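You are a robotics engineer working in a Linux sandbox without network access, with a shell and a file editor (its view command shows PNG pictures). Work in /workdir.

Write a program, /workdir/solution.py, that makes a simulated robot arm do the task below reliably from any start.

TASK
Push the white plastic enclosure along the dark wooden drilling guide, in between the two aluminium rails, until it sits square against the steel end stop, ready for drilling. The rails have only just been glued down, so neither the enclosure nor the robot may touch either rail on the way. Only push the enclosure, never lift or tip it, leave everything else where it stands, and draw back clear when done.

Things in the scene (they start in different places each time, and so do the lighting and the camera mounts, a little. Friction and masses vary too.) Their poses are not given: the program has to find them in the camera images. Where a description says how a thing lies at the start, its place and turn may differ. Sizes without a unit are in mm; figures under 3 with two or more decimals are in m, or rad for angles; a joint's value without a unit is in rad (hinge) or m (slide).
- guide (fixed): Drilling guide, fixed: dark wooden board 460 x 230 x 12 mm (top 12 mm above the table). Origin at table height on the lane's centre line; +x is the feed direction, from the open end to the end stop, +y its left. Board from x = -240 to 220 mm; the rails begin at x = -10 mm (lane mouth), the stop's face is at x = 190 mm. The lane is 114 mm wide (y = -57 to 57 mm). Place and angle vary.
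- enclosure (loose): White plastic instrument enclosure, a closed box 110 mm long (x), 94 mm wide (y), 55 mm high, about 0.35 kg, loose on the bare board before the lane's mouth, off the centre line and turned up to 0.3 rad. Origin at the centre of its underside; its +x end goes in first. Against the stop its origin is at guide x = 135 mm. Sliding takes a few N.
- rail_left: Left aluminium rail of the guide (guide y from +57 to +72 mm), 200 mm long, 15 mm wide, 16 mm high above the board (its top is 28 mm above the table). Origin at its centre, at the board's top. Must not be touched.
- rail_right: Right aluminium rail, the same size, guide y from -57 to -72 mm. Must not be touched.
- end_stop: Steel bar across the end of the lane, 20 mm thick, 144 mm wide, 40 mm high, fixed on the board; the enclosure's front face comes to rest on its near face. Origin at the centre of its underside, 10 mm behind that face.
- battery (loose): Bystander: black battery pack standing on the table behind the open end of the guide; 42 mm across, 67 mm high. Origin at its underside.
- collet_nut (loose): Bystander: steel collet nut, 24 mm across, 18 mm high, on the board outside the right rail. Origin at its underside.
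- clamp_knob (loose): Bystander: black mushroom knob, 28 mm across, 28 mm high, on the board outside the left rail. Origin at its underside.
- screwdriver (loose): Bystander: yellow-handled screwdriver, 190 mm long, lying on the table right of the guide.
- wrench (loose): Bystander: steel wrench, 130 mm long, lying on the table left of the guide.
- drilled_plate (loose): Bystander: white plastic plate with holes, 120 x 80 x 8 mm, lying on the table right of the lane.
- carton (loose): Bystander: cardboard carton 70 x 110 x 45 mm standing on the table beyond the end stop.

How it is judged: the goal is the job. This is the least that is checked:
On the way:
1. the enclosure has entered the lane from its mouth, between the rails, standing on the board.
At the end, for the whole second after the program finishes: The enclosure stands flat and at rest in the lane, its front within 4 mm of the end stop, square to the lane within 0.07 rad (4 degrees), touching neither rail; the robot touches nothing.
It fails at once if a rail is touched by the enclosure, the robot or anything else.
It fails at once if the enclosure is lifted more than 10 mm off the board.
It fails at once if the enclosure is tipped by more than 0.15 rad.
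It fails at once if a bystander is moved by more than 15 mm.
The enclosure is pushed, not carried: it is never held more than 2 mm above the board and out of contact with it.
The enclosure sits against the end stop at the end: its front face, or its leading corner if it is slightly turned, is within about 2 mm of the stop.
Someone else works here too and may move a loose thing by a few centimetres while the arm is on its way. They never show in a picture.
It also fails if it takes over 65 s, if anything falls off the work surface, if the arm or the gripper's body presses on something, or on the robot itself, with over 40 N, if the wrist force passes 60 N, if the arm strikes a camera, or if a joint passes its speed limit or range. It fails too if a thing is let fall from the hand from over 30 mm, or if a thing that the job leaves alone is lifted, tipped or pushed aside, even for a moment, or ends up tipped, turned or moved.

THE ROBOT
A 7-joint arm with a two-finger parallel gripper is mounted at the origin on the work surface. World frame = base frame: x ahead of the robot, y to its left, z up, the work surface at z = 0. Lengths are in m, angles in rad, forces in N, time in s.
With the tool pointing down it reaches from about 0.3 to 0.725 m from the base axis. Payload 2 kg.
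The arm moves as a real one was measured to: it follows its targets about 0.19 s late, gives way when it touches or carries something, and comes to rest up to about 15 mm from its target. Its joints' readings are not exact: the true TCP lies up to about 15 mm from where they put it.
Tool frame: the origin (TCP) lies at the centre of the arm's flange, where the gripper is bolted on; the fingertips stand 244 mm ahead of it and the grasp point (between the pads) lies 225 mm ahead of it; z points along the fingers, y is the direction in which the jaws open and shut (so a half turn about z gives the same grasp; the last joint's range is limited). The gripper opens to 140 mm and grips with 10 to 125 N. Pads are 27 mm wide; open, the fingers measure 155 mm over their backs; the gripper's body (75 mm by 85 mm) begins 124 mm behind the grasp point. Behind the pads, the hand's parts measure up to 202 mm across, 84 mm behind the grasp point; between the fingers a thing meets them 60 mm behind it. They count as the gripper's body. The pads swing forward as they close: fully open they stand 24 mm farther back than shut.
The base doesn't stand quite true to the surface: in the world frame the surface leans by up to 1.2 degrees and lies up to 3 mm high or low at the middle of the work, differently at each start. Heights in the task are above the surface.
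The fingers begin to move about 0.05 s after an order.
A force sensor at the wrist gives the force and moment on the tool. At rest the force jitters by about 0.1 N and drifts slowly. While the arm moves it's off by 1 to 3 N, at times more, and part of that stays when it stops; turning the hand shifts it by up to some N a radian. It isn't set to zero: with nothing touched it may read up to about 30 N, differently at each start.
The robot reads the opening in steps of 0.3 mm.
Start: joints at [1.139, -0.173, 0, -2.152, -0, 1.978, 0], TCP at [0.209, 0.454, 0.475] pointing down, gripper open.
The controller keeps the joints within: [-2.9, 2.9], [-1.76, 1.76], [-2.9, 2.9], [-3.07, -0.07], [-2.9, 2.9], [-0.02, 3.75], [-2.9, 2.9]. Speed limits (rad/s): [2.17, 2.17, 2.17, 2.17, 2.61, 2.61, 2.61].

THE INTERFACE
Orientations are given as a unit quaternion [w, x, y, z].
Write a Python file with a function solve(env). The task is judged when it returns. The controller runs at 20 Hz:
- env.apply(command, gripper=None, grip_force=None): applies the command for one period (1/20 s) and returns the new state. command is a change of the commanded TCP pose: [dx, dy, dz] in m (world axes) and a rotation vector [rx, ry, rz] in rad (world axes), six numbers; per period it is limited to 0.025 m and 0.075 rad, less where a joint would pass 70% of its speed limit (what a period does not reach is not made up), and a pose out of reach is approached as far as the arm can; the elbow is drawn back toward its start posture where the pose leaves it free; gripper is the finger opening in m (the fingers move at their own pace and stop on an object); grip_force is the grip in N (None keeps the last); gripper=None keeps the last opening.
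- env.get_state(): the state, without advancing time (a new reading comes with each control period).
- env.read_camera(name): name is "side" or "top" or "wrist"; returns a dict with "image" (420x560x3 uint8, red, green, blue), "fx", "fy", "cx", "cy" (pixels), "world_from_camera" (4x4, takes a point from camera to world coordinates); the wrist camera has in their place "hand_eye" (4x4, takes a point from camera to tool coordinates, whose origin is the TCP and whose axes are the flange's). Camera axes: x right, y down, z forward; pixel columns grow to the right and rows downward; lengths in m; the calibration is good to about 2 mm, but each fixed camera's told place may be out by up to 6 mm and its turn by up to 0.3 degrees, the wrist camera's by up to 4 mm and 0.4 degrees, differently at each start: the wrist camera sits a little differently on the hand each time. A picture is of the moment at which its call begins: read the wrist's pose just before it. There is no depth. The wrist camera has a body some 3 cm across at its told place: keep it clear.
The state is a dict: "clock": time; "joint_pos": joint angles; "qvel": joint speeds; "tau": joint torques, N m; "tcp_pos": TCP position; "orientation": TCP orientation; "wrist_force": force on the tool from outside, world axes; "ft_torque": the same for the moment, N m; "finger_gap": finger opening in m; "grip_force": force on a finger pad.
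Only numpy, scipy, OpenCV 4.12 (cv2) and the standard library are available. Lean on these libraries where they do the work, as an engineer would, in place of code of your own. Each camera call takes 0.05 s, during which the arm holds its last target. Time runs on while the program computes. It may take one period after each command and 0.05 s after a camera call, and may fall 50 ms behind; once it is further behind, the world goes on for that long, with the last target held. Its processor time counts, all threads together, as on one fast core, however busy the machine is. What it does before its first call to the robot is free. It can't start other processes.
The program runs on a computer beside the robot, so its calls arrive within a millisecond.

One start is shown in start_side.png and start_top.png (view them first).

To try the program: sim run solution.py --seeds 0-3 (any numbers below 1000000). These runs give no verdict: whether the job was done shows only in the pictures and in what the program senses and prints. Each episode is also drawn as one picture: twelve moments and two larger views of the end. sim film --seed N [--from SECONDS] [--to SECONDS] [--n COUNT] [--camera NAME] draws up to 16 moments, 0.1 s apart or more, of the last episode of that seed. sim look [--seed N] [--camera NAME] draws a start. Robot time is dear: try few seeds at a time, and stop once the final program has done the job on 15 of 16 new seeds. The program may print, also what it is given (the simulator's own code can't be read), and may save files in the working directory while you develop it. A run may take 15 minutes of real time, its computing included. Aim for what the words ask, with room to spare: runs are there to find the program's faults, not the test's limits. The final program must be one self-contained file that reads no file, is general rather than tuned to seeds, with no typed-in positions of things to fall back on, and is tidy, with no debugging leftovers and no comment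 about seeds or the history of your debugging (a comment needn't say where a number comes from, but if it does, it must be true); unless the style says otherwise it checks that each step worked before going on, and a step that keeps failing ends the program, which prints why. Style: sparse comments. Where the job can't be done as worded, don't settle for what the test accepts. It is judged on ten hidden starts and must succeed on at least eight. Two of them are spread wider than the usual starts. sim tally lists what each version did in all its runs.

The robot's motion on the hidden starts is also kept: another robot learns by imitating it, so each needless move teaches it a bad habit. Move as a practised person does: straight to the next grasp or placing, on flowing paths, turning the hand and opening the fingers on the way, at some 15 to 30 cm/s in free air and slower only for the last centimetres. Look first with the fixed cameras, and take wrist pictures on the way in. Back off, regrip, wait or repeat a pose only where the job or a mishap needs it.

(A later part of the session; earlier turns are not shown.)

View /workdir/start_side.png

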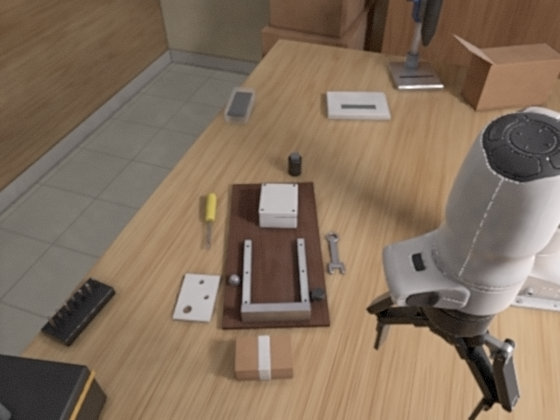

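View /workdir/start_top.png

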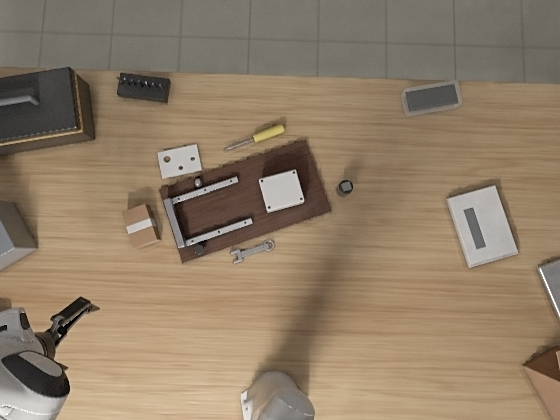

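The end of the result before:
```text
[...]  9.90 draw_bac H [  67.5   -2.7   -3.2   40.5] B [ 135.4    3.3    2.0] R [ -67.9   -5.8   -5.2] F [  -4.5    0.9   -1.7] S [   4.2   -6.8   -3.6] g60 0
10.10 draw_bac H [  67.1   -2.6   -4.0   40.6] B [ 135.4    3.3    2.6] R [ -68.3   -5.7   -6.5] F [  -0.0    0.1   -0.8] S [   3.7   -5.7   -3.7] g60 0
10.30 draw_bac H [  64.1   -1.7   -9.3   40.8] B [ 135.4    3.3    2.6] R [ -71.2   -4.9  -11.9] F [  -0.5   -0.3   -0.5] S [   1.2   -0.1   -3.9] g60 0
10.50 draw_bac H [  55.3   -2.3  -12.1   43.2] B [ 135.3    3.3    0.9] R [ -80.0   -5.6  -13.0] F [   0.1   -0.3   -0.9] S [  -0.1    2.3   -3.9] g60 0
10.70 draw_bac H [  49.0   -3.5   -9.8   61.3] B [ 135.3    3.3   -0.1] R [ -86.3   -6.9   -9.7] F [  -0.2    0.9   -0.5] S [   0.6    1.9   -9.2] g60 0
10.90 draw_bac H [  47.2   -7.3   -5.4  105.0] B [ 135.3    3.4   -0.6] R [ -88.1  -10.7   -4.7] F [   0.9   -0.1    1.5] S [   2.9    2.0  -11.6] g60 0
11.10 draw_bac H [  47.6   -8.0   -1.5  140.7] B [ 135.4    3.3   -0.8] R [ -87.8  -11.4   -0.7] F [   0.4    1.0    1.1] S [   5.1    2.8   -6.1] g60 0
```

View /workdir/pics/film_17_1.png

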